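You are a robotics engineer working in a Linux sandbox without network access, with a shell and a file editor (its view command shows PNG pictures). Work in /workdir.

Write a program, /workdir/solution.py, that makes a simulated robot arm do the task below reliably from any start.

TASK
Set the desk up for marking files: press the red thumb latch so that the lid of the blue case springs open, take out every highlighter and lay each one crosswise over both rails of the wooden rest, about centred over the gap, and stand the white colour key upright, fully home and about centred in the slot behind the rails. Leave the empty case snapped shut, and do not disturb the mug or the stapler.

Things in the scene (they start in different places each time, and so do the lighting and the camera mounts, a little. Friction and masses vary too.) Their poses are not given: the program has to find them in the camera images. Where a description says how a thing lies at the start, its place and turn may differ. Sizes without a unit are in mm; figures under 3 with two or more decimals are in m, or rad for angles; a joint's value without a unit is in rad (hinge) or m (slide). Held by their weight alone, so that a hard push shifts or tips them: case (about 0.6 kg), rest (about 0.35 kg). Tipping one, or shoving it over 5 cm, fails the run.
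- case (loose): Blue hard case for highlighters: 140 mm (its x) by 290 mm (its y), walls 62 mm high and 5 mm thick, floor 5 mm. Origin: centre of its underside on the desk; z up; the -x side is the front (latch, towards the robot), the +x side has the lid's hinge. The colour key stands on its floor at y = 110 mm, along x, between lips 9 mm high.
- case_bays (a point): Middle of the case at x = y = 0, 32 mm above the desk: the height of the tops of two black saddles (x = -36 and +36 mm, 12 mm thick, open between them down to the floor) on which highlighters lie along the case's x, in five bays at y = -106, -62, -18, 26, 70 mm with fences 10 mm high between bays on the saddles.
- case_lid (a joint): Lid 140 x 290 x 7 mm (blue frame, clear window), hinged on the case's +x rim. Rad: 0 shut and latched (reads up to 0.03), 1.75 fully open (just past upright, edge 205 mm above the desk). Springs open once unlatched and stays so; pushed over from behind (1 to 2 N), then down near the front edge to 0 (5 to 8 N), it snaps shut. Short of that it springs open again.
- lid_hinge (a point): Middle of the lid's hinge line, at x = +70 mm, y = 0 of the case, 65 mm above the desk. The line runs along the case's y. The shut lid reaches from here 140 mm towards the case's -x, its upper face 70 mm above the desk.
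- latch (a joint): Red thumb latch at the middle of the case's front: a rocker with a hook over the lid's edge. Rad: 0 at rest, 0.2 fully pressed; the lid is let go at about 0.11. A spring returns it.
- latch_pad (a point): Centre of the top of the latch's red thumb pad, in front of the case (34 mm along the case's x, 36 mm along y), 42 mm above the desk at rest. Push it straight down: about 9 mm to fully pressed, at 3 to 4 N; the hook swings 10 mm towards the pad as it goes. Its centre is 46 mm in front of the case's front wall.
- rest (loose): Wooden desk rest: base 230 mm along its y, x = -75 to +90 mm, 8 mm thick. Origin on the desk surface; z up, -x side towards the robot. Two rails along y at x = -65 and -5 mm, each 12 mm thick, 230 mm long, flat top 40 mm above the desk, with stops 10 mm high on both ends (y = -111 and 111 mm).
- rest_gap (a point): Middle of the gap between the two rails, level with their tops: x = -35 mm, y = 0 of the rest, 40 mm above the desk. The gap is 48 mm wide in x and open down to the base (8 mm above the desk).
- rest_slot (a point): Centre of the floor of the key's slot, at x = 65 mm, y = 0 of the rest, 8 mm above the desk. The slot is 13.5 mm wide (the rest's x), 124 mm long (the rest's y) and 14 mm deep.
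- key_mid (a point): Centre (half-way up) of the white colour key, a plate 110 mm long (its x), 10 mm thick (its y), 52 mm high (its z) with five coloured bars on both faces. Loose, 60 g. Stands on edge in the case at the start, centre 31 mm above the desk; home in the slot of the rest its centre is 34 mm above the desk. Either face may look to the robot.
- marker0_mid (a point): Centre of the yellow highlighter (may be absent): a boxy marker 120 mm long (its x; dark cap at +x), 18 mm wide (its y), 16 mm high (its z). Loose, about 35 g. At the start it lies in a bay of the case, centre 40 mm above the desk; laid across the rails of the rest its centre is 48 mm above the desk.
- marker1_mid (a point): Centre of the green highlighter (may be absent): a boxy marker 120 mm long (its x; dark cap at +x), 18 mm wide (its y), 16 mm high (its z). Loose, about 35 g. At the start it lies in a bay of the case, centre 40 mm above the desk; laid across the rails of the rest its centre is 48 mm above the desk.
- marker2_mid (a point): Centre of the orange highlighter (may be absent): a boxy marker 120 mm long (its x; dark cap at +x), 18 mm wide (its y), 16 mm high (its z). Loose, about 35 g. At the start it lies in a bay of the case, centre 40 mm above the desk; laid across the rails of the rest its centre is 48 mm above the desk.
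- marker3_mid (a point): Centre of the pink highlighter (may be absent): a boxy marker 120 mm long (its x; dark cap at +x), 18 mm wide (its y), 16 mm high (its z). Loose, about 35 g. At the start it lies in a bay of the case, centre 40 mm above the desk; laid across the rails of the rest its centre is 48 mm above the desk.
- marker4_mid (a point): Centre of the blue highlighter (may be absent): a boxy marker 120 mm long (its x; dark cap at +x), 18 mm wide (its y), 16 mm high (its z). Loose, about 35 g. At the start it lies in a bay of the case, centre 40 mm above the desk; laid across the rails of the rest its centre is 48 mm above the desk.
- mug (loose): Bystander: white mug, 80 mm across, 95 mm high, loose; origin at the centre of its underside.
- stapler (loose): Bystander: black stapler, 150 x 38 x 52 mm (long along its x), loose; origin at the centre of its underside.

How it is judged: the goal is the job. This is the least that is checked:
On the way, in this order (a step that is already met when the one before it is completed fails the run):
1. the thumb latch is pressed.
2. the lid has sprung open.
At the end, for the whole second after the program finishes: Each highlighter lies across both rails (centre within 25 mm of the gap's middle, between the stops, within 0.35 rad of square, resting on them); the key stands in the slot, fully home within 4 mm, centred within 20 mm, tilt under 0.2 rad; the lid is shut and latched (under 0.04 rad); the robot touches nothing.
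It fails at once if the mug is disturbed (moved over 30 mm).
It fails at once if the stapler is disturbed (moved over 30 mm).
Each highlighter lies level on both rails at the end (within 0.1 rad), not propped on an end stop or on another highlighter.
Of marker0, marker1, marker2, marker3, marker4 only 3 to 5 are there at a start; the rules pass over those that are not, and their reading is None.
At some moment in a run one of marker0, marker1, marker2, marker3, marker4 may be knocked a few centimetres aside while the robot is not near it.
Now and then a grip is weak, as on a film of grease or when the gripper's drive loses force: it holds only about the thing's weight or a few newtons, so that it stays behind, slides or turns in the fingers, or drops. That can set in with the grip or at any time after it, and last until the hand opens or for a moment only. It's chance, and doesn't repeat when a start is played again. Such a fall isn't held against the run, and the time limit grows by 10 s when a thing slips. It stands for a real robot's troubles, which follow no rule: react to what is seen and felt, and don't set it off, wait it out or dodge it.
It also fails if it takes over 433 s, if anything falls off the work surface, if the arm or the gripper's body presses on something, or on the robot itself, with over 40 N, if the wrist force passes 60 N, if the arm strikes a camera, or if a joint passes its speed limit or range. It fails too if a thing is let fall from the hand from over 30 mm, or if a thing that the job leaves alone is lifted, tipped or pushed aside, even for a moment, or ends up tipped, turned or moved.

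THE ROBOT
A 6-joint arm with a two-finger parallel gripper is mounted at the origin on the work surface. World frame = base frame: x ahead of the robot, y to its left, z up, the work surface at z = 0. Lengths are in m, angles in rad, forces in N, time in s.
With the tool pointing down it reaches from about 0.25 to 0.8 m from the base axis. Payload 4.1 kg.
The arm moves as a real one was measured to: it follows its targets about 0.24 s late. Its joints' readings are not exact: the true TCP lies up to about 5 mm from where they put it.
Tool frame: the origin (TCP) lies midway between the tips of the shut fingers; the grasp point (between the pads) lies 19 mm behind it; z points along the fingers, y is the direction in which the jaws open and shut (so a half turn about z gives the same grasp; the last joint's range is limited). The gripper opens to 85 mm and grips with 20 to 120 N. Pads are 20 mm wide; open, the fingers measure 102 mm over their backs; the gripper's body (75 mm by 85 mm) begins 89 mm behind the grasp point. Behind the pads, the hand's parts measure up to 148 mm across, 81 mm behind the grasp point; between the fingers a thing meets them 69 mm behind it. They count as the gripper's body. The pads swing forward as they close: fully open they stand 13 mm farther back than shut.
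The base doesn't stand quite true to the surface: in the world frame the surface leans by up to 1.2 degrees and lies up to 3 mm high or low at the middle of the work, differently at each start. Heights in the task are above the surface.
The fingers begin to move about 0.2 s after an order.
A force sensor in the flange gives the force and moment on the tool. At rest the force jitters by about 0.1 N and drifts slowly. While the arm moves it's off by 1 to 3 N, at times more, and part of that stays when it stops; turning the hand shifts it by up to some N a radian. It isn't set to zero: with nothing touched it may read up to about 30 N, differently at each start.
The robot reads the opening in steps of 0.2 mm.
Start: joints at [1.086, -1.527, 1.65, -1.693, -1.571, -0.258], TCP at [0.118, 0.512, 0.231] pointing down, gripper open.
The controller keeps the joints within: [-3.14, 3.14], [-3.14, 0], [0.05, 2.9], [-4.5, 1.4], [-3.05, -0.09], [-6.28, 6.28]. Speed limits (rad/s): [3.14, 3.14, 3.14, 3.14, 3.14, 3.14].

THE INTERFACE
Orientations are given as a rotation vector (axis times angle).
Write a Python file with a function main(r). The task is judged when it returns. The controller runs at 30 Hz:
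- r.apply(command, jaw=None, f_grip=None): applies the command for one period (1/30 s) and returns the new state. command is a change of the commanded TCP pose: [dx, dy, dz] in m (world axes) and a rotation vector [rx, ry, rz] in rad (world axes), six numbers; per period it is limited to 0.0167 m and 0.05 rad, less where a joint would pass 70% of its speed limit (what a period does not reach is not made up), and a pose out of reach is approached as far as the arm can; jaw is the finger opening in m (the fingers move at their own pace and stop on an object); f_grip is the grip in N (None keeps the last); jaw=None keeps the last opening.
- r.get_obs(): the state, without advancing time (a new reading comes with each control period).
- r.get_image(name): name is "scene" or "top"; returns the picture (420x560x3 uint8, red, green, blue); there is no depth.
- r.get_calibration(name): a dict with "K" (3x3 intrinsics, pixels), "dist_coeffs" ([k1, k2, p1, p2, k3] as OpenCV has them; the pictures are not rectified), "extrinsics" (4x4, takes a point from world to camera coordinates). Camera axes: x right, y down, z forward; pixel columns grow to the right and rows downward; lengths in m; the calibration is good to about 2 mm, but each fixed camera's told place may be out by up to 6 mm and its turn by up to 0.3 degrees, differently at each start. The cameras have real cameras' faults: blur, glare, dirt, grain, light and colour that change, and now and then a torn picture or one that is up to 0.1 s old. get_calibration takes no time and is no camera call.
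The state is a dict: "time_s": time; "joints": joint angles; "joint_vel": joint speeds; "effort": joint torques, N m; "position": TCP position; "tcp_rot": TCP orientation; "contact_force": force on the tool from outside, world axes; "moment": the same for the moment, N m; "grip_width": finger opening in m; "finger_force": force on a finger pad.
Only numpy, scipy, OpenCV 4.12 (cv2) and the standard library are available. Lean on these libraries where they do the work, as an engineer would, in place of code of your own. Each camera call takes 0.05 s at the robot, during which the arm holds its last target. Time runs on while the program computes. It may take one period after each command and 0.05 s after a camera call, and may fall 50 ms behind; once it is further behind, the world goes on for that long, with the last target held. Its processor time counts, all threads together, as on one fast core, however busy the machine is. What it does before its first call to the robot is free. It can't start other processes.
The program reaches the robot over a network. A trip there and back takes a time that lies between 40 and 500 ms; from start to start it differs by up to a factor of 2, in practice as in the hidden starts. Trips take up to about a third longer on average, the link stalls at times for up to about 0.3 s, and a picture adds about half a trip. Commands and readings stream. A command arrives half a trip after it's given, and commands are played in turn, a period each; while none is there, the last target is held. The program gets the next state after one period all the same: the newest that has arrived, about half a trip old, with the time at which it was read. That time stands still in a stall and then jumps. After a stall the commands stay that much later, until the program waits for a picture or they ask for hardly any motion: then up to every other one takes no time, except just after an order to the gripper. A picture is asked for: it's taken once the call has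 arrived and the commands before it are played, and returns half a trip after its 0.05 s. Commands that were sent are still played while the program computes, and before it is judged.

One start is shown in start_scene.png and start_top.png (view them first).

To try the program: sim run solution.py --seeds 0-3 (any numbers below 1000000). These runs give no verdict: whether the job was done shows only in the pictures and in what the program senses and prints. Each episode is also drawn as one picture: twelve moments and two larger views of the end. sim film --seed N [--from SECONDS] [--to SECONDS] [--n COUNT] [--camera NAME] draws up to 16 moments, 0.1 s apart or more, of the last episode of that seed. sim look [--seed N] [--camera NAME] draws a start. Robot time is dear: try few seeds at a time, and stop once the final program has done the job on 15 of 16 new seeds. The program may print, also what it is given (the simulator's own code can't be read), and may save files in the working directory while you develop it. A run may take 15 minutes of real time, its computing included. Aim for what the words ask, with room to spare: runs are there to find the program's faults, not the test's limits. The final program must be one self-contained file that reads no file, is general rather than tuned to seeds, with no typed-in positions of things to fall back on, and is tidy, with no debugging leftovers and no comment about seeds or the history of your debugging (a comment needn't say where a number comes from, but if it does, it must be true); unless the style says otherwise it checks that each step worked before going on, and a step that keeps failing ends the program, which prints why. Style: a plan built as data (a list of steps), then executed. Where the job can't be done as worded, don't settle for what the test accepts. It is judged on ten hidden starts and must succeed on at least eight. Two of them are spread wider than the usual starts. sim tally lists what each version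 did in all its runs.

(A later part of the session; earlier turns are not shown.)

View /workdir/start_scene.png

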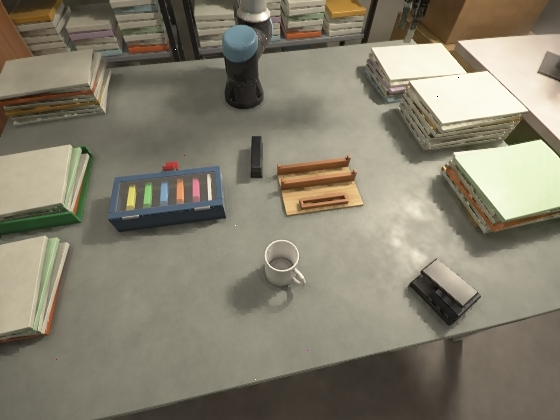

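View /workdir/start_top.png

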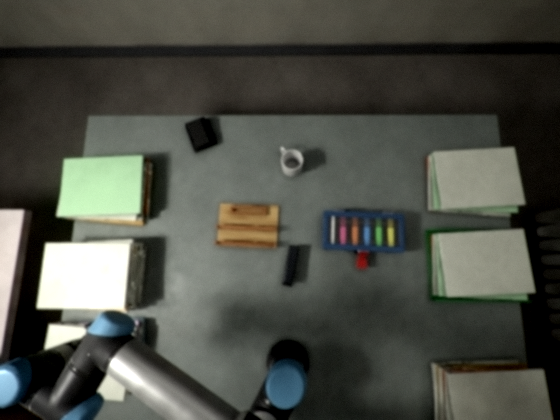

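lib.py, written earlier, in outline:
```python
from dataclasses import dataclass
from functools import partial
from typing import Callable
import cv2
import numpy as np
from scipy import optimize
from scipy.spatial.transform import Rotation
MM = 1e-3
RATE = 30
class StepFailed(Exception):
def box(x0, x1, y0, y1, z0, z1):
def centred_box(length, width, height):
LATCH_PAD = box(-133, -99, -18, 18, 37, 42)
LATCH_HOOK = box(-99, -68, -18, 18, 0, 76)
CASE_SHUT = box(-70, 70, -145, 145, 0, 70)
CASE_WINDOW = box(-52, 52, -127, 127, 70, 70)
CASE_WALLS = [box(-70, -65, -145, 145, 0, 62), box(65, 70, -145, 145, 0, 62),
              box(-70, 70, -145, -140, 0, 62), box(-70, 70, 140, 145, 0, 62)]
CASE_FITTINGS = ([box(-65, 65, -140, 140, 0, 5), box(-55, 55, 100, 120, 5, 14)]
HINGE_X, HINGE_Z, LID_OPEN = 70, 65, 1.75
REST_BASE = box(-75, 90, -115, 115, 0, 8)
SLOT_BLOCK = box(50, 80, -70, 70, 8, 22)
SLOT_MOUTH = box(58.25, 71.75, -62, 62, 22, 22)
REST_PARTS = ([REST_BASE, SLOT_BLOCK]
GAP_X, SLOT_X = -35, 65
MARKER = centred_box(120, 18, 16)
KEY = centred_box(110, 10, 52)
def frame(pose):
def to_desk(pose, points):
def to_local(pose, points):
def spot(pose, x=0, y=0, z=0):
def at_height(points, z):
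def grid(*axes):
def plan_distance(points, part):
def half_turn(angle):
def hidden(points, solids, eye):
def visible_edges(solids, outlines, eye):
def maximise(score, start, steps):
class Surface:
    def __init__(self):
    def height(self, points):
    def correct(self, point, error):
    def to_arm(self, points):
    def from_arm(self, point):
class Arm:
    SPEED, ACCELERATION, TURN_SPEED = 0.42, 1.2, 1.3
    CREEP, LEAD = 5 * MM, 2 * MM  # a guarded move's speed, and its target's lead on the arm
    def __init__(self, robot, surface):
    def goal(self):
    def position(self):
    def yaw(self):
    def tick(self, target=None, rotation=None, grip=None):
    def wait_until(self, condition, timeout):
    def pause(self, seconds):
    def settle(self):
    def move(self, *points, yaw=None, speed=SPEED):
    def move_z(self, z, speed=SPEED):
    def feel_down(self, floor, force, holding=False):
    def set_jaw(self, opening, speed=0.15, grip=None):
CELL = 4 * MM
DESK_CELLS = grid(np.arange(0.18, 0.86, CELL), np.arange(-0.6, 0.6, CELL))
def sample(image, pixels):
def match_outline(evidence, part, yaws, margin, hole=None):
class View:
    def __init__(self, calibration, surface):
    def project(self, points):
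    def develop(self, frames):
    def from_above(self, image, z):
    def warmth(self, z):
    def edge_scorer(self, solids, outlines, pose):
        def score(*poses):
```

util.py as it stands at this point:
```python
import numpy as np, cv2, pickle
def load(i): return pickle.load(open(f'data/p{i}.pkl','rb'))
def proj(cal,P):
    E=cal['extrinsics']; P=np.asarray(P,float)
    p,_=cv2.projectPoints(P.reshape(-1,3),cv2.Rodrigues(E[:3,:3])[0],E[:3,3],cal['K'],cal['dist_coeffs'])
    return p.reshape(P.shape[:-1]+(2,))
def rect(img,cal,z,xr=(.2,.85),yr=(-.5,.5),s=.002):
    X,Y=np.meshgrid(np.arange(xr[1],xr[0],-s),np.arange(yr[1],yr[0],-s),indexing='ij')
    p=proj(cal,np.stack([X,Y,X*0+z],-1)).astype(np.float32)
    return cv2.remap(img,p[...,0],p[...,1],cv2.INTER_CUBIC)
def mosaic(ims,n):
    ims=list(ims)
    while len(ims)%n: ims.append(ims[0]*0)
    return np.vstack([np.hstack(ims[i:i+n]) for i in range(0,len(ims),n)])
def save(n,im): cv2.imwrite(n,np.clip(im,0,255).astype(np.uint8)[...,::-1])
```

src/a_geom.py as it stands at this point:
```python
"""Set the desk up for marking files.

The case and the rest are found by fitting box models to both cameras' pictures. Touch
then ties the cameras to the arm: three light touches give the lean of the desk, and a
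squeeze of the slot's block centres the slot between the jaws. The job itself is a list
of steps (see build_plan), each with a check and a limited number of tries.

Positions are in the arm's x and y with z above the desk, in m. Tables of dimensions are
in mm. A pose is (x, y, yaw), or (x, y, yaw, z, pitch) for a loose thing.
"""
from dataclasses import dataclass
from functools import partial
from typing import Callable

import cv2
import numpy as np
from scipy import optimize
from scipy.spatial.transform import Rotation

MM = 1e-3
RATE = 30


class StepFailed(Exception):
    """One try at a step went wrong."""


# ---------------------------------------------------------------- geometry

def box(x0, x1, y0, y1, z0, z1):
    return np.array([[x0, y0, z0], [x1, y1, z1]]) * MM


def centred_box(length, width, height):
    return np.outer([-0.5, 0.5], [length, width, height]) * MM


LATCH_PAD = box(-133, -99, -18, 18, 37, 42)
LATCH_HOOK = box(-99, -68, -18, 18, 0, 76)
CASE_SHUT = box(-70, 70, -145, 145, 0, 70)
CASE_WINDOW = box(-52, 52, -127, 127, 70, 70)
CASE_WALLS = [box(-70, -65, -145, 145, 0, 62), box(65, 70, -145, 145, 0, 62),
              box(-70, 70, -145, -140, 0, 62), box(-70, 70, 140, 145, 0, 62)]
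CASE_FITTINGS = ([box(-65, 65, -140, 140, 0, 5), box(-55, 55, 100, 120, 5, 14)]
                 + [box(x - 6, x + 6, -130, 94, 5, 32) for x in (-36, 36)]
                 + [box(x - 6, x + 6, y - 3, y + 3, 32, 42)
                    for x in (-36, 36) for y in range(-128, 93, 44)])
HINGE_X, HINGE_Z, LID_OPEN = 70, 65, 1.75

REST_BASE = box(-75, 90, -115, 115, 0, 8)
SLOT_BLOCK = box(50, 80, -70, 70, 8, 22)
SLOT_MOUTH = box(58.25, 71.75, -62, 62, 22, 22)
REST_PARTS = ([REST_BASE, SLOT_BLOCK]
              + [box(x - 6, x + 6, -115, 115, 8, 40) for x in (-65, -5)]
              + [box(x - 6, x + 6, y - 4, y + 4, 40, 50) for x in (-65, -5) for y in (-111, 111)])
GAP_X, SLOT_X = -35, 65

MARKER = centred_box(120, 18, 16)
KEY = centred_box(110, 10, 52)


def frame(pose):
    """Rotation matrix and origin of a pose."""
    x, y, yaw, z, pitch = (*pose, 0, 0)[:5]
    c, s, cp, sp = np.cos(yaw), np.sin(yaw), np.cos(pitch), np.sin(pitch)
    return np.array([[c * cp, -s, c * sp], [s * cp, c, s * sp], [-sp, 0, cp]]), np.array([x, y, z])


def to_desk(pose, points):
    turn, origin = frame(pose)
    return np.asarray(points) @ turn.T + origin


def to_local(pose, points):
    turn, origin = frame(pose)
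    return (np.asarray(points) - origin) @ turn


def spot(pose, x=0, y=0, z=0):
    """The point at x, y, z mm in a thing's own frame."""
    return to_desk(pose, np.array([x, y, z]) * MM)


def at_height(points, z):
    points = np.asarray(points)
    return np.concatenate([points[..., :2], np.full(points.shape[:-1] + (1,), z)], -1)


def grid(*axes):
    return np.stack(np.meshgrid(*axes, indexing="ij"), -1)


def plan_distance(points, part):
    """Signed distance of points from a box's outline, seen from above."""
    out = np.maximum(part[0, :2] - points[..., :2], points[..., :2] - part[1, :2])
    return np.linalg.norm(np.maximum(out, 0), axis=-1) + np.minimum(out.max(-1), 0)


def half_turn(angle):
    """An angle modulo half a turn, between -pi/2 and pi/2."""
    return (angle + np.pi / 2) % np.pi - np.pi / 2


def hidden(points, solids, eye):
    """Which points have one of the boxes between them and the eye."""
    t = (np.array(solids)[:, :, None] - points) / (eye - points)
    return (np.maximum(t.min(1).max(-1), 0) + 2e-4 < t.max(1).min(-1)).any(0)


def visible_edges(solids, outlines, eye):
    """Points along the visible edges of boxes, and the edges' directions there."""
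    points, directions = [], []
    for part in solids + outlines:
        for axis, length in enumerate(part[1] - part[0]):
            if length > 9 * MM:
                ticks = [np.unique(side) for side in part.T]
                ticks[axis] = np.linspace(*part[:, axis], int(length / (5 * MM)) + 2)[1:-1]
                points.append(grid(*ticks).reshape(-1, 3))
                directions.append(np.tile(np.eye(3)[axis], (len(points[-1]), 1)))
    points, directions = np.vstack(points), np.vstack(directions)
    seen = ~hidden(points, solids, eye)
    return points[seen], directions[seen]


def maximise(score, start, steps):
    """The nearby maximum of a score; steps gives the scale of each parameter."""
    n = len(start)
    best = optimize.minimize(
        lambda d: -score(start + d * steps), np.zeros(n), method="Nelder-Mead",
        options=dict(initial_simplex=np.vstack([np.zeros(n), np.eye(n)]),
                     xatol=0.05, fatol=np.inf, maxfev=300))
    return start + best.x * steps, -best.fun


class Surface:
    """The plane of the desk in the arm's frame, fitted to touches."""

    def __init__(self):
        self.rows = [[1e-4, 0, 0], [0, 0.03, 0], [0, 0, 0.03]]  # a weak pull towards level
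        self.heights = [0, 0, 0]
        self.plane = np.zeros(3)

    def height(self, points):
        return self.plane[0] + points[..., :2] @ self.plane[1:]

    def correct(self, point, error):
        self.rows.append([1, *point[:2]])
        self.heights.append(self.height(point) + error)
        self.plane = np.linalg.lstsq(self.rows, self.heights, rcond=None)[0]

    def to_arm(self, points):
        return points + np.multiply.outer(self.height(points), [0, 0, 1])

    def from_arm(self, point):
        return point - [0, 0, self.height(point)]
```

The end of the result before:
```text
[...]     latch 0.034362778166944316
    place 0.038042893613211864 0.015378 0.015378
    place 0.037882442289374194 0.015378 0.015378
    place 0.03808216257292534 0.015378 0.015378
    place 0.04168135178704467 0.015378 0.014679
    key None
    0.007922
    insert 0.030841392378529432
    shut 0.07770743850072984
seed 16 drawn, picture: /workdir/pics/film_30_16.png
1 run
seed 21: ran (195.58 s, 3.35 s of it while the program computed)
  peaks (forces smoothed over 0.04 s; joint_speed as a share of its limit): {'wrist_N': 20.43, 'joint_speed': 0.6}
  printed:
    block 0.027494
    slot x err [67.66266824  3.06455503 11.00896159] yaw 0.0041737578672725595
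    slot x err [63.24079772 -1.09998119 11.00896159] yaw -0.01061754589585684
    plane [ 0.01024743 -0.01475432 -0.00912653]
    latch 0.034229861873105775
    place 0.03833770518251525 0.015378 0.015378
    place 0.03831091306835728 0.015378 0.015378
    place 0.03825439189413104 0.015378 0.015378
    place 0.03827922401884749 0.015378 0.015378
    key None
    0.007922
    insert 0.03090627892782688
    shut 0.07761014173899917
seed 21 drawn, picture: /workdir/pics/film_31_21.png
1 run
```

```bash
cd /workdir; cat > t3.py <<'E'
from lib import *; from util import save,mosaic; import pickle
ims=[]
for s,tags in((0,('m3','hover','end')),(8,('m2','key','end')),(16,('m3','m4','end')),(11,('open','m2','key')),(6,('open','m3','key'))):
    d=pickle.load(open(f'rec/e{s}.pkl','rb')); S=Surface(); S.plane=d['plane']; m=(d['case']+d['rest'])/2
    G=at_height(grid(m[0]+np.arange(.14,-.15,-.0013),m[1]+np.arange(.42,-.42,-.0013)),.04)
    for c in('scene','top') if s!=6 else ('scene',):
        v=View(d['cal'][c],S)
        for t,f,*_ in d['rec']:
            if t in tags: v.develop(f[c]); ims.append(sample(v.picture,v.project(G))*(110 if (s,c)!=(8,'top') else 60))
save('a.png',mosaic(ims,3))
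E
python3 t3.py
```

View /workdir/a.png

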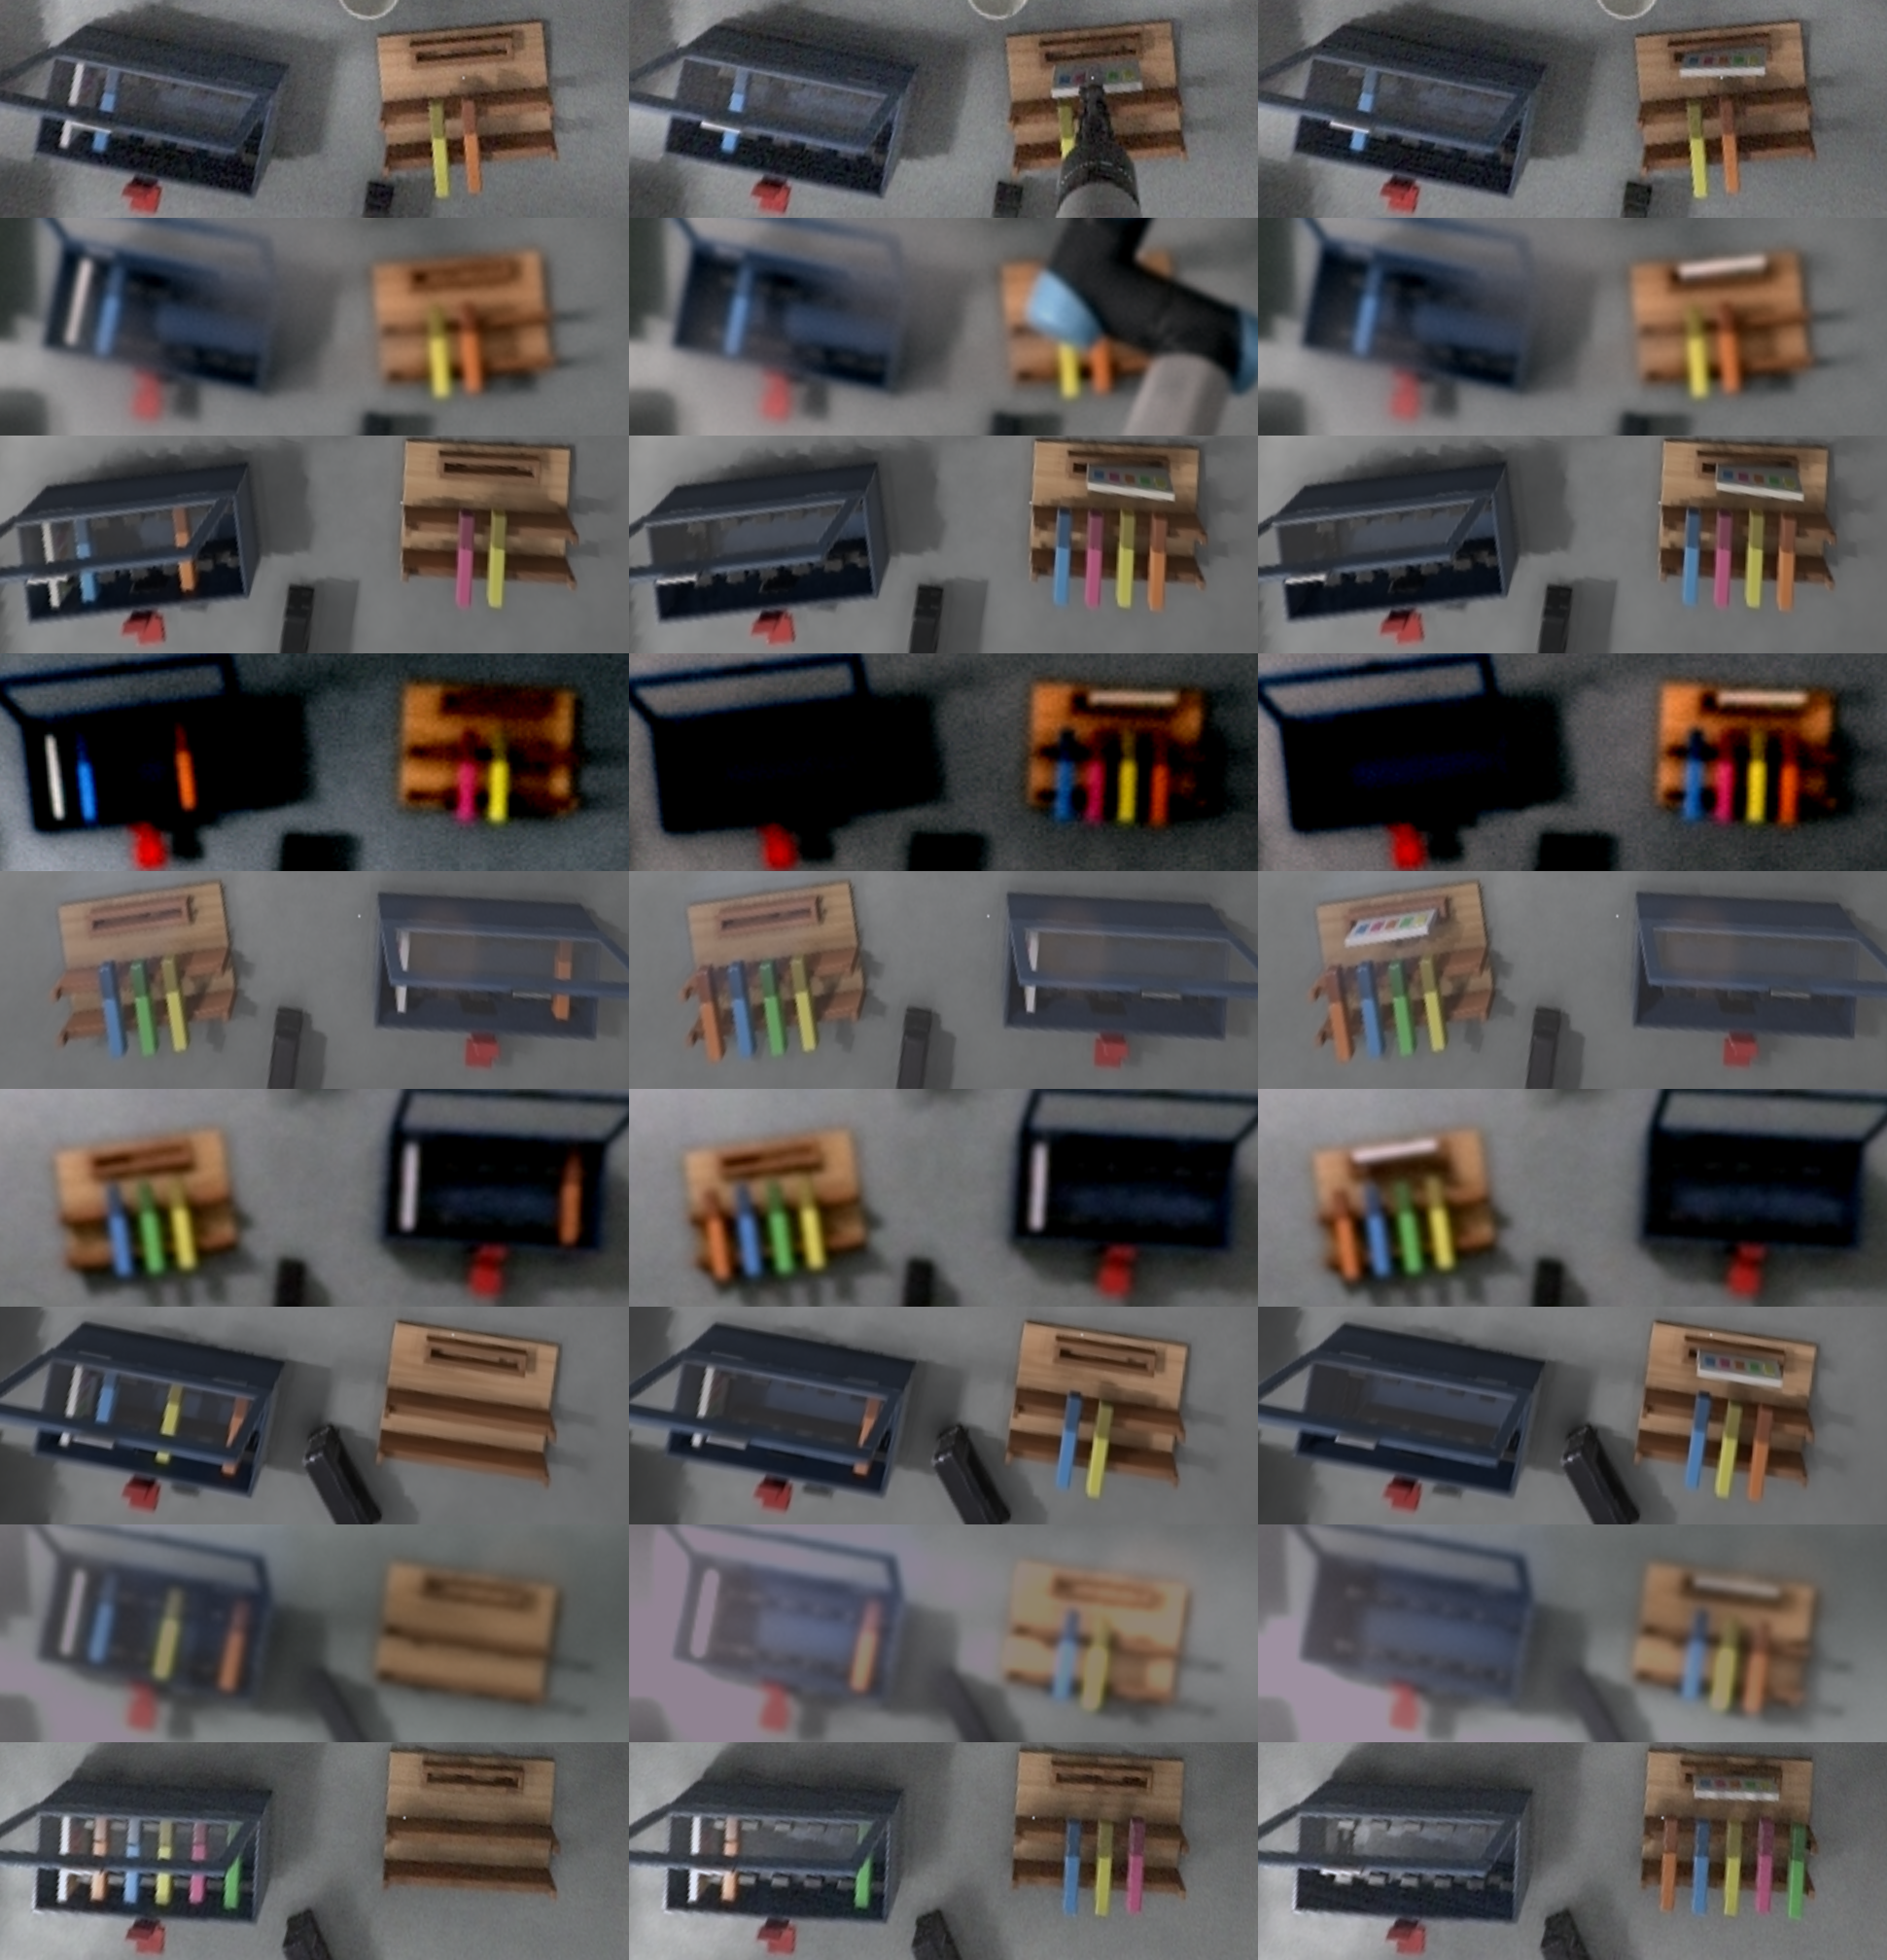

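```bash
cd /workdir; python3 - <<'E'
s=open('src/a_geom.py').read()
s=s.replace("KEY = centred_box(110, 10, 52)\n","""MARKER_BARREL = box(-60, 18, -9, 9, -8, 8)  # the bright part, without the cap
KEY = centred_box(110, 10, 52)
KEY_TOP = box(-55, 55, -5, 5, 26, 26)
KEY_LYING = centred_box(110, 52, 10)
STAPLER = box(-75, 75, -19, 19, 0, 52)
""").replace("HINGE_X, HINGE_Z, LID_OPEN = 70, 65, 1.75\n","""HINGE_X, HINGE_Z, LID_OPEN = 70, 65, 1.75
LID_FRAME = [box(-140, -122, -145, 145, -2, 5), box(-122, -18, -145, -127, -2, 5),
             box(-122, -18, 127, 145, -2, 5)]  # about the hinge
""")
open('src/a_geom.py','w').write(s)
E
cat > src/d_desk.py <<'E'
# Direction of each highlighter's colour in the plane (red - green, green - blue).
HUES = {"yellow": 1.62, "green": 2.36, "orange": 0.52, "pink": -0.45, "blue": -2.40}


def likeness(picture, name):
    """Per pixel, how strongly a picture shows the colour of the named thing."""
    red, green, blue = cv2.split(picture)
    if name == "key":
        return np.minimum(np.minimum(red, green), blue)
    chroma, hue = cv2.cartToPolar(red - green, green - blue)
    return chroma * np.exp(14 * (np.cos(hue - HUES[name]) - 1))


def outline_contrast(view, image, part, pose):
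    """Mean step in an image from just outside to just inside a box's silhouette."""
    corners = view.project(to_desk(pose, grid(*part.T).reshape(-1, 3)))
    hull = cv2.convexHull(corners.astype(np.float32))[:, 0]
    sides = np.roll(hull, -1, axis=0) - hull
    lengths = np.linalg.norm(sides, axis=1)
    inward = sides[:, ::-1] * [-1, 1] / lengths[:, None]
    rim = hull + np.linspace(0.04, 0.96, 12)[:, None, None] * sides
    steps = (sample(image, rim + inward) - sample(image, rim - inward)).mean(0)
    return np.average(steps, weights=np.sqrt(lengths))


class Desk:
    """Where everything is, as last seen and felt."""

    def __init__(self, robot):
        self.robot = robot
        self.surface = Surface()
        self.views = {name: View(robot.get_calibration(name), self.surface)
                      for name in ("scene", "top")}
        self.sharp = self.views["scene"]
        self.case = self.rest = self.stapler = None
        self.things = {}      # name of a highlighter, or "key": its pose, seen or expected
        self.unseen = set()   # the things that the latest pictures did not show
        self.backdrops = {}   # view: its picture without the loose things

    def photograph(self, frames=1, names=("scene", "top")):
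        for name in names:
            self.views[name].develop([self.robot.get_image(name) for _ in range(frames)])

    # The case, the rest and the stapler

    def locate_fixtures(self, slot=None):
        """Find the case and rest, and shift the views so that both agree on them.

        slot is a pose on the slot's centre line as the arm felt it.
        """
        seen = np.array([[view.find_case(), view.find_rest()] for view in self.views.values()])
        if np.any(np.ptp(seen, axis=0) > [35 * MM, 25 * MM, 0.15]):
            raise StepFailed("the cameras disagree on where the case and the rest are")
        poses = seen.mean(0)
        poses[:, 2] = seen[0, :, 2]
        if slot is not None:
            poses[:, :2] -= to_local(slot, at_height(poses[1], 0))[0] * frame(slot)[0][:2, 0]
            poses[1, 2] = slot[2]
            for view, own in zip(self.views.values(), seen):
                view.shift += np.polyfit(poses[:, 1], at_height(own - poses, 0), 1)[::-1]
        self.case, self.rest = poses

    def locate_stapler(self):
        dark = sum(-np.log(view.from_above(view.picture, 35 * MM).max(-1).clip(0.2, 1))
                   for view in self.views.values())
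        dark[plan_distance(to_local(self.case, at_height(DESK_CELLS, 0)), CASE_SHUT) < 20 * MM] = 0
        self.stapler, _ = match_outline(dark, STAPLER, np.arange(0, np.pi, 0.08), 16 * MM)

    def track_fixtures(self):
        """Follow the case and the rest if they have been nudged."""
        def tracked(pose, solids, outlines):
            new = self.sharp.fit_edges(solids, outlines, pose, 9)
            before, after = self.sharp.edge_scorer(solids, outlines, pose)(pose, new)
            return new if after > 1.04 * before else pose
        self.rest = tracked(self.rest, REST_PARTS, [SLOT_MOUTH])
        self.case = tracked(self.case, [CASE_SHUT, LATCH_PAD], [])

    def raised_lid_contrast(self):
        """How much better the lid's frame fits the pictures fully open than beside that."""
        pose = np.r_[spot(self.case, HINGE_X)[:2], self.case[2], HINGE_Z * MM, LID_OPEN]
        ratios = []
        for view in self.views.values():
            score = view.edge_scorer(LID_FRAME, [], pose)
            near = score(*[pose + [0, 0, 0, 0, d] for d in np.linspace(-0.04, 0.04, 5)])
            beside = score(*[pose + [0, 0, 0, 0, d] for d in np.linspace(-0.4, 0.4, 17)])
            ratios.append(near.max() / np.median(beside))
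        return np.mean(ratios)

    def fixed_parts(self):
        """(pose, box) of everything but the loose things and the lid."""
        return ([(self.case, part) for part in CASE_WALLS + CASE_FITTINGS + [LATCH_PAD, LATCH_HOOK]]
                + [(self.rest, part) for part in REST_PARTS] + [(self.stapler, STAPLER)])

    # Loose things

    def loose_parts(self, but):
        return [(pose, KEY if name == "key" else MARKER)
                for name, pose in self.things.items() if name != but and name not in self.unseen]

    def resting_pose(self, pose, shape, supports):
        """The pose with the height and pitch at which the shape lies lowest on the supports."""
        half_length, half_width, half_height = shape[1]
        if shape is KEY:
            for holder, x, y, turn, z in ((self.case, 0, 110, 0, 31),
                                          (self.rest, SLOT_X, 0, np.pi / 2, 34)):
                off = to_local(pose[:3], spot(holder, x, y))
                if (abs(off[0]) < 13 * MM and abs(off[1]) < 6 * MM
                        and abs(half_turn(pose[2] - holder[2] - turn)) < 0.12):
                    return np.r_[pose[:3], z * MM, 0]
        along = np.linspace(-half_length, half_length, 41)
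        points = to_desk(pose[:3], grid(along, [-half_width / 2, half_width / 2], [0])[:, :, 0])
        ground = np.zeros(len(along))
        for where, part in supports:
            under = (plan_distance(to_local(where[:3], points), part) < 0).any(1)
            ground[under] = np.maximum(ground[under], top_of(where, part))
        pitches = np.linspace(-0.8, 0.8, 41)[:, None]
        within = abs(along) <= half_length * np.cos(pitches)
        heights = ((ground + along * np.tan(pitches)) * within + half_height / np.cos(pitches)).max(1)
        return np.r_[pose[:3], heights.min(), pitches[heights.argmin()]]

    def evidence(self, name):
        """Per view, an image of where the thing's colour shows that the backdrop lacks."""
        return {view: np.maximum(likeness(view.picture, name) - likeness(backdrop, name), 0)
                for view, backdrop in self.backdrops.items()}

    def fit_thing(self, evidence, shape, pose, supports):
        """Refine a pose of a thing that rests on the supports. Returns (score, pose)."""
        parts = [MARKER, MARKER_BARREL] if shape is MARKER else [KEY_TOP]
        for _ in range(2):
            lie = self.resting_pose(pose, shape, supports)[3:]

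            def score(place):
                return np.mean([outline_contrast(view, image, part, np.r_[place, lie])
                                for view, image in evidence.items() for part in parts])
            place, value = maximise(score, pose[:3], np.array([5 * MM, 4 * MM, 0.05]))
            pose = np.r_[place, lie]
            if np.allclose(self.resting_pose(pose, shape, supports), pose, atol=MM):
                break
        return value, pose

    def search(self, name):
        """The best (score, pose) for a thing: where it is expected, or anywhere on the desk."""
        shape = KEY if name == "key" else MARKER
        evidence = self.evidence(name)
        expected = self.things.get(name)
        matches = []
        for z in np.array([4, 22, 40]) * MM + shape[1, 2] * (2 if shape is KEY else 1):
            views = [view.from_above(image, z) for view, image in evidence.items()]
            both = np.sqrt((views[0] + 0.02) * (views[1] + 0.02))
            matches.append(match_outline(both, shape, np.arange(0, np.pi, 0.13), 12 * MM))
        found = max(matches, key=lambda match: match[1])[0]
        starts = [found]
        if shape is MARKER:  # the cap may be at either end of the bright barrel
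            starts = [np.r_[spot(found, 12 * np.cos(turn))[:2], found[2] + turn] for turn in (0, np.pi)]
        fixed = self.fixed_parts()
        piled = fixed + self.loose_parts(but=name)
        fits = [self.fit_thing(evidence, shape, start, fixed) for start in starts]
        fits += [self.fit_thing(evidence, shape, start, piled) for start in starts
                 if self.resting_pose(start, shape, piled)[3] > self.resting_pose(start, shape, fixed)[3]]
        if expected is not None:
            fits.append(self.fit_thing(evidence, shape, expected, fixed))
        heading = self.case[2] if expected is None else expected[2]
        return max(fits, key=lambda fit: fit[0] * (1 + 0.1 * np.cos(fit[1][2] - heading)))

    def take_backdrops(self):
        """Keep the present pictures, with the inside of the open case painted over."""
        corners = to_desk(self.case, grid(*box(-64, 64, -128, 124, 32, 57).T).reshape(-1, 3))
        for view in self.views.values():
            mask = np.zeros(view.picture.shape[:2], np.uint8)
            cv2.fillConvexPoly(mask, cv2.convexHull(view.project(corners).round().astype(np.int32)), 1)
            self.backdrops[view] = view.picture.copy()
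            self.backdrops[view][mask > 0] = np.median(view.picture[mask > 0], axis=0)


E
python3 - <<'E'
s=open('/workdir/src/a_geom.py').read()
s=s.replace("def half_turn",'''def top_of(pose, part):
    return to_desk(pose, grid(*part.T))[..., 2].max()


def half_turn''')
open('/workdir/src/a_geom.py','w').write(s)
E
cat src/[a-d]_*.py > lib.py
cat > t4.py <<'E'
from lib import *; from util import save,mosaic; import pickle,sys,time
cv2.setNumThreads(1)
np.set_printoptions(precision=1,suppress=True,linewidth=220)
class R:
    def __init__(s,d): s.d=d
    def get_calibration(s,n): return s.d['cal'][n]
    def get_image(s,n): return s.f[n][0]
for s in sys.argv[1:]:
    d=pickle.load(open(f'rec/e{s}.pkl','rb')); r=R(d); D=Desk(r); D.surface.plane=d['plane']; print('SEED',s)
    for t,r.f,*_ in d['rec'][1:]:
        if t=='hover': continue
        t0=time.process_time(); D.photograph()
        if t=='ref': D.locate_fixtures(d['rest']); D.locate_stapler(); c0,r0=D.case,D.rest; print('stapler',D.stapler*1e3,'lid %.2f'%D.raised_lid_contrast()); continue
        D.track_fixtures()
        if t=='open': D.take_backdrops()
        out=[]
        for n in ([*HUES,'key'] if t=='open' else D.things):
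            sc,p=D.search(n)
            if sc>.08 or t!='open': D.things[n]=p
            h,H=min((('C',D.case),('R',D.rest)),key=lambda f:np.linalg.norm(f[1][:2]-p[:2])); l=to_local(H,spot(p))*1e3
            out.append(f'{n[0]} {sc:.2f} {h}{l[0]:.0f},{l[1]:.0f},{l[2]:.0f} {np.angle(np.exp(1j*(p[2]-H[2]))):.2f}|')
        print(t,'%.1fs lid %.2f'%(time.process_time()-t0,D.raised_lid_contrast()),*out,*[(a-b)*1e3 for a,b in((D.case,c0),(D.rest,r0)) if (a!=b).any()])
E
for s in 0 6 8 11 16 21; do OMP_NUM_THREADS=1 python3 t4.py $s > o$s.txt 2>&1 & done; wait; cat o*.txt; rm o*.txt
```

```text
SEED 0
stapler [ 336.    0. 2960.] lid 0.98
open 2.4s lid 1.24 y 0.20 C-4,-62,40 0.01| g 0.01 C-7,-40,51 -0.05| o 0.17 C1,27,40 0.01| p 0.02 C-1,126,22 3.14| b 0.10 C2,65,56 -0.17| k 0.74 C0,109,31 3.13| [2.6 1.5 3.7]
m1 1.6s lid 1.25 y 0.21 C-4,-62,40 0.01| o 0.18 R-37,-2,48 -0.00| b 0.10 C7,70,41 -0.05| k 0.74 C0,109,31 3.13| [2.6 1.5 3.7]
m2 1.5s lid 1.24 y 0.24 R-42,39,48 -0.01| o 0.18 R-38,-1,48 0.02| b 0.10 C7,70,41 -0.06| k 0.76 C0,109,31 3.13| [2.6 1.5 3.7]
m3 1.5s lid 1.26 y 0.23 R-40,38,48 -0.03| o 0.19 R-38,-2,48 0.01| b 0.08 C-0,74,40 -0.03| k 0.74 C0,109,31 3.13| [2.6 1.5 3.7]
key 1.5s lid 1.24 y 0.24 R-43,39,48 -0.02| o 0.20 R-38,-2,48 0.01| b 0.10 C-2,71,40 -0.02| k 0.43 R63,-2,34 1.51| [2.6 1.5 3.7]
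end 1.5s lid 1.27 y 0.24 R-44,39,48 -0.02| o 0.19 R-38,-1,48 0.03| b 0.09 C3,69,40 -0.05| k 0.41 R63,-2,34 1.51| [2.6 1.5 3.7]
SEED 11
stapler [348.  16. 240.] lid 1.00
open 2.5s lid 1.37 y 0.13 C1,-16,40 -0.02| g 0.01 C-35,-7,55 -3.01| o 0.12 C2,-107,45 -0.16| p 0.02 C36,-107,52 -0.12| b 0.07 C3,69,50 -0.08| k 0.57 C6,110,31 3.13|
m1 1.2s lid 1.36 y 0.19 R-35,-5,48 0.02| o 0.12 C2,-108,45 -0.17| k 0.56 C4,109,31 3.14| [ 1.3 -3.3 -1.2]
m2 1.1s lid 1.41 y 0.14 R-39,-7,48 0.03| o 0.09 C1,-107,40 -0.04| k 0.43 C4,109,31 3.13| [ 1.3 -3.3 -1.2]
m3 1.0s lid 1.42 y 0.18 R-36,-5,48 0.02| o 0.15 R-32,-47,48 0.01| k 0.57 C4,109,31 3.13| [ 1.3 -3.3 -1.2]
key 1.0s lid 1.41 y 0.16 R-39,-6,48 0.03| o 0.15 R-32,-46,48 0.02| k 0.45 R66,-3,34 1.58| [ 1.3 -3.3 -1.2]
end 1.1s lid 1.42 y 0.19 R-36,-5,48 0.01| o 0.14 R-32,-47,48 0.01| k 0.45 R66,-3,34 1.58| [ 1.3 -3.3 -1.2]
SEED 16
stapler [ 352.  -20. 3040.] lid 0.96
open 2.1s lid 1.36 y 0.18 C2,69,40 -0.02| g 0.22 C2,28,40 0.00| o 0.21 C6,-105,41 -0.01| p 0.02 C15,113,48 -0.06| b 0.14 C4,-60,40 0.00| k 0.59 C4,112,31 3.13| [ 1.7 -1.5  8.4]
m1 1.8s lid 1.36 y 0.17 C2,72,40 0.03| g 0.23 R-29,-2,48 0.01| o 0.20 C7,-105,41 -0.01| b 0.14 C0,-61,40 -0.03| k 0.57 C5,111,31 3.13| [ 1.7 -1.5  8.4]
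m2 1.9s lid 1.37 y 0.16 C2,71,40 0.03| g 0.24 R-29,-1,48 0.02| o 0.19 C7,-106,41 -0.02| b 0.13 R-30,35,48 -0.08| k 0.57 C4,111,31 3.14| [ 1.7 -1.5  8.4]
m3 1.8s lid 1.35 y 0.18 R-31,-47,48 -0.05| g 0.24 R-29,-1,48 0.01| o 0.20 C7,-106,41 -0.03| b 0.13 R-30,35,48 -0.07| k 0.57 C4,111,31 3.14| [ 1.7 -1.5  8.4]
m4 1.8s lid 1.34 y 0.18 R-30,-47,48 -0.05| g 0.24 R-29,-2,48 0.01| o 0.16 R-27,81,48 0.02| b 0.14 R-27,37,48 -0.01| k 0.57 C4,111,31 3.14| [ 1.7 -1.5  8.4]
key 1.9s lid 1.35 y 0.18 R-34,-47,48 -0.03| g 0.24 R-29,-1,48 0.02| o 0.15 R-28,80,48 0.01| b 0.14 R-28,36,48 -0.05| k 0.44 R73,-8,48 1.61| [ 1.7 -1.5  8.4]
end 1.7s lid 1.40 y 0.19 R-34,-47,48 -0.04| g 0.24 R-29,-1,48 0.02| o 0.15 R-27,81,48 0.01| b 0.14 R-28,37,48 -0.02| k 0.44 R73,-8,48 1.61| [ 1.7 -1.5  8.4]
SEED 21
stapler [344.  76. 160.] lid 1.00
open 2.3s lid 1.25 y 0.24 C9,-106,41 0.01| g 0.01 C-6,-118,46 -0.21| o 0.18 C2,-62,40 -0.04| p 0.26 C0,73,40 0.00| b 0.15 C-1,29,40 -0.01| k 0.68 C1,110,31 3.14| [ 2.4  0.2 -7.9]
m1 2.0s lid 1.23 y 0.24 C9,-104,41 0.01| o 0.18 C1,-61,40 -0.04| p 0.26 C-0,74,40 -0.00| b 0.19 R-33,0,48 0.01| k 0.68 C1,111,31 3.14| [ 2.4  0.2 -7.9]
m2 1.9s lid 1.23 y 0.24 C9,-106,41 -0.01| o 0.19 R-35,43,48 0.00| p 0.26 C-0,74,40 -0.00| b 0.21 R-33,1,48 0.02| k 0.69 C0,111,31 3.14| [ 2.4  0.2 -7.9]
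m3 2.0s lid 1.24 y 0.24 C9,-106,41 -0.00| o 0.19 R-35,43,48 0.00| p 0.31 R-33,-41,48 0.01| b 0.21 R-33,1,48 0.02| k 0.69 C0,111,31 3.14| [ 2.4  0.2 -7.9]
m4 1.8s lid 1.24 y 0.29 R-29,85,48 0.00| o 0.20 R-35,43,48 -0.01| p 0.31 R-34,-41,48 0.01| b 0.21 R-33,1,48 0.01| k 0.69 C0,111,31 3.14| [ 2.4  0.2 -7.9]
key 1.7s lid 1.22 y 0.29 R-29,84,48 -0.00| o 0.20 R-35,43,48 -0.01| p 0.31 R-34,-41,48 0.01| b 0.21 R-33,1,48 0.02| k 0.53 R66,0,34 1.58| [ 2.4  0.2 -7.9]
end 1.7s lid 1.20 y 0.29 R-29,85,48 0.01| o 0.20 R-35,43,48 -0.01| p 0.31 R-34,-41,48 0.01| b 0.21 R-33,1,48 0.01| k 0.53 R66,0,34 1.58| [ 2.4  0.2 -7.9]
SEED 6
stapler [344.   4. 400.] lid 1.01
open 2.2s lid 1.31 y 0.34 C-3,-16,40 0.00| g 0.37 C-3,-107,40 0.00| o 0.31 C2,70,40 -0.01| p 0.38 C-1,-61,40 -0.00| b 0.30 C-3,26,40 -0.00| k 1.08 C0,108,31 3.13| [2.  2.8 4.5]
m1 2.2s lid 1.27 y 0.30 R-35,-3,48 0.01| g 0.37 C-3,-109,40 0.01| o 0.34 C2,68,40 0.00| p 0.39 C1,-64,40 -0.01| b 0.28 C-3,24,40 0.00| k 1.08 C-0,106,31 3.13| [2.  2.8 4.5]
m2 2.3s lid 1.28 y 0.30 R-34,-3,48 -0.00| g 0.36 C-3,-109,40 0.02| o 0.33 C2,68,40 -0.01| p 0.38 C1,-64,40 -0.01| b 0.20 R-36,39,48 0.01| k 1.08 C-0,106,31 3.13| [2.  2.8 4.5]
m3 2.3s lid 1.23 y 0.30 R-35,-3,48 0.00| g 0.38 C-17,-104,55 -0.05| o 0.34 C-11,73,50 -0.07| p 0.30 R-31,-45,48 0.01| b 0.20 R-36,39,48 0.01| k 1.08 C-12,114,31 -3.14| [12.5 -5.7 -7.5]
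m4 2.3s lid 1.23 y 0.31 R-34,-2,48 0.02| g 0.36 C-17,-104,55 -0.05| o 0.19 R-35,81,48 0.03| p 0.30 R-31,-45,48 0.01| b 0.21 R-40,39,48 0.03| k 1.11 C-12,114,31 -3.14| [12.5 -5.7 -7.5]
m5 2.1s lid 1.24 y 0.31 R-34,-3,48 0.01| g 0.30 R-36,-87,48 0.02| o 0.20 R-35,81,48 0.02| p 0.31 R-31,-45,48 0.00| b 0.21 R-38,39,48 0.01| k 1.09 C-12,114,31 -3.14| [12.5 -5.7 -7.5]
key 2.1s lid 1.24 y 0.30 R-37,-3,48 0.01| g 0.29 R-36,-87,48 0.02| o 0.19 R-35,81,48 0.03| p 0.30 R-31,-45,48 0.00| b 0.19 R-33,39,48 0.02| k 0.49 R65,-2,34 1.59| [12.5 -5.7 -7.5]
end 2.1s lid 1.28 y 0.29 R-34,-3,48 0.00| g 0.29 R-36,-87,48 0.03| o 0.19 R-36,81,48 0.02| p 0.32 R-31,-46,48 0.01| b 0.20 R-36,39,48 0.02| k 0.49 R65,-2,34 1.59| [12.5 -5.7 -7.5]
SEED 8
stapler [ 336.   12. 3040.] lid 0.98
open 2.2s lid 1.41 y 0.65 C3,-18,40 0.00| g 0.01 C8,-26,58 0.01| o 0.57 C1,-61,40 0.02| p 0.77 C0,26,40 0.00| b 0.45 C0,74,40 0.06| k 1.46 C1,107,31 0.00| [ 2.5  2.4 -1. ]
m1 2.0s lid 1.47 y 0.40 R-37,-4,48 0.02| o 0.70 C-1,-62,40 -0.03| p 0.96 C-1,26,40 -0.00| b 0.58 C0,71,40 -0.03| k 1.58 C-0,108,31 0.00| [ 3.6 -4.   5.6]
m2 1.9s lid 1.45 y 0.61 R-34,-4,48 0.03| o 0.62 C-1,-60,40 0.02| p 0.60 R-37,36,48 -0.02| b 0.57 C-1,68,51 -0.12| k 1.56 C-0,108,31 0.00| [ 3.6 -4.   5.6]
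m3 1.9s lid 1.47 y 0.62 R-34,-4,48 0.03| o 0.41 R-37,-48,48 -0.04| p 0.63 R-37,37,48 -0.02| b 0.58 C0,72,40 0.02| k 1.61 C0,107,31 0.00| [ 3.6 -4.   5.6]
m4 1.9s lid 1.52 y 0.53 R-34,-4,48 0.01| o 0.33 R-38,-50,48 -0.04| p 0.57 R-35,37,48 -0.03| b 0.35 R-36,78,48 -0.01| k 1.44 C0,108,31 -0.00| [ 3.6 -4.   5.6]
key 1.9s lid 1.49 y 0.43 R-33,-5,48 -0.01| o 0.26 R-39,-50,48 -0.01| p 0.48 R-36,36,48 -0.03| b 0.32 R-37,78,48 -0.00| k 0.60 R67,-3,34 1.63| [ 3.6 -4.   5.6]
end 1.9s lid 1.52 y 0.47 R-37,-4,48 0.02| o 0.37 R-36,-49,48 -0.04| p 0.60 R-36,37,48 -0.02| b 0.35 R-36,78,48 0.02| k 0.68 R67,-3,34 1.63| [ 3.6 -4.   5.6]
```

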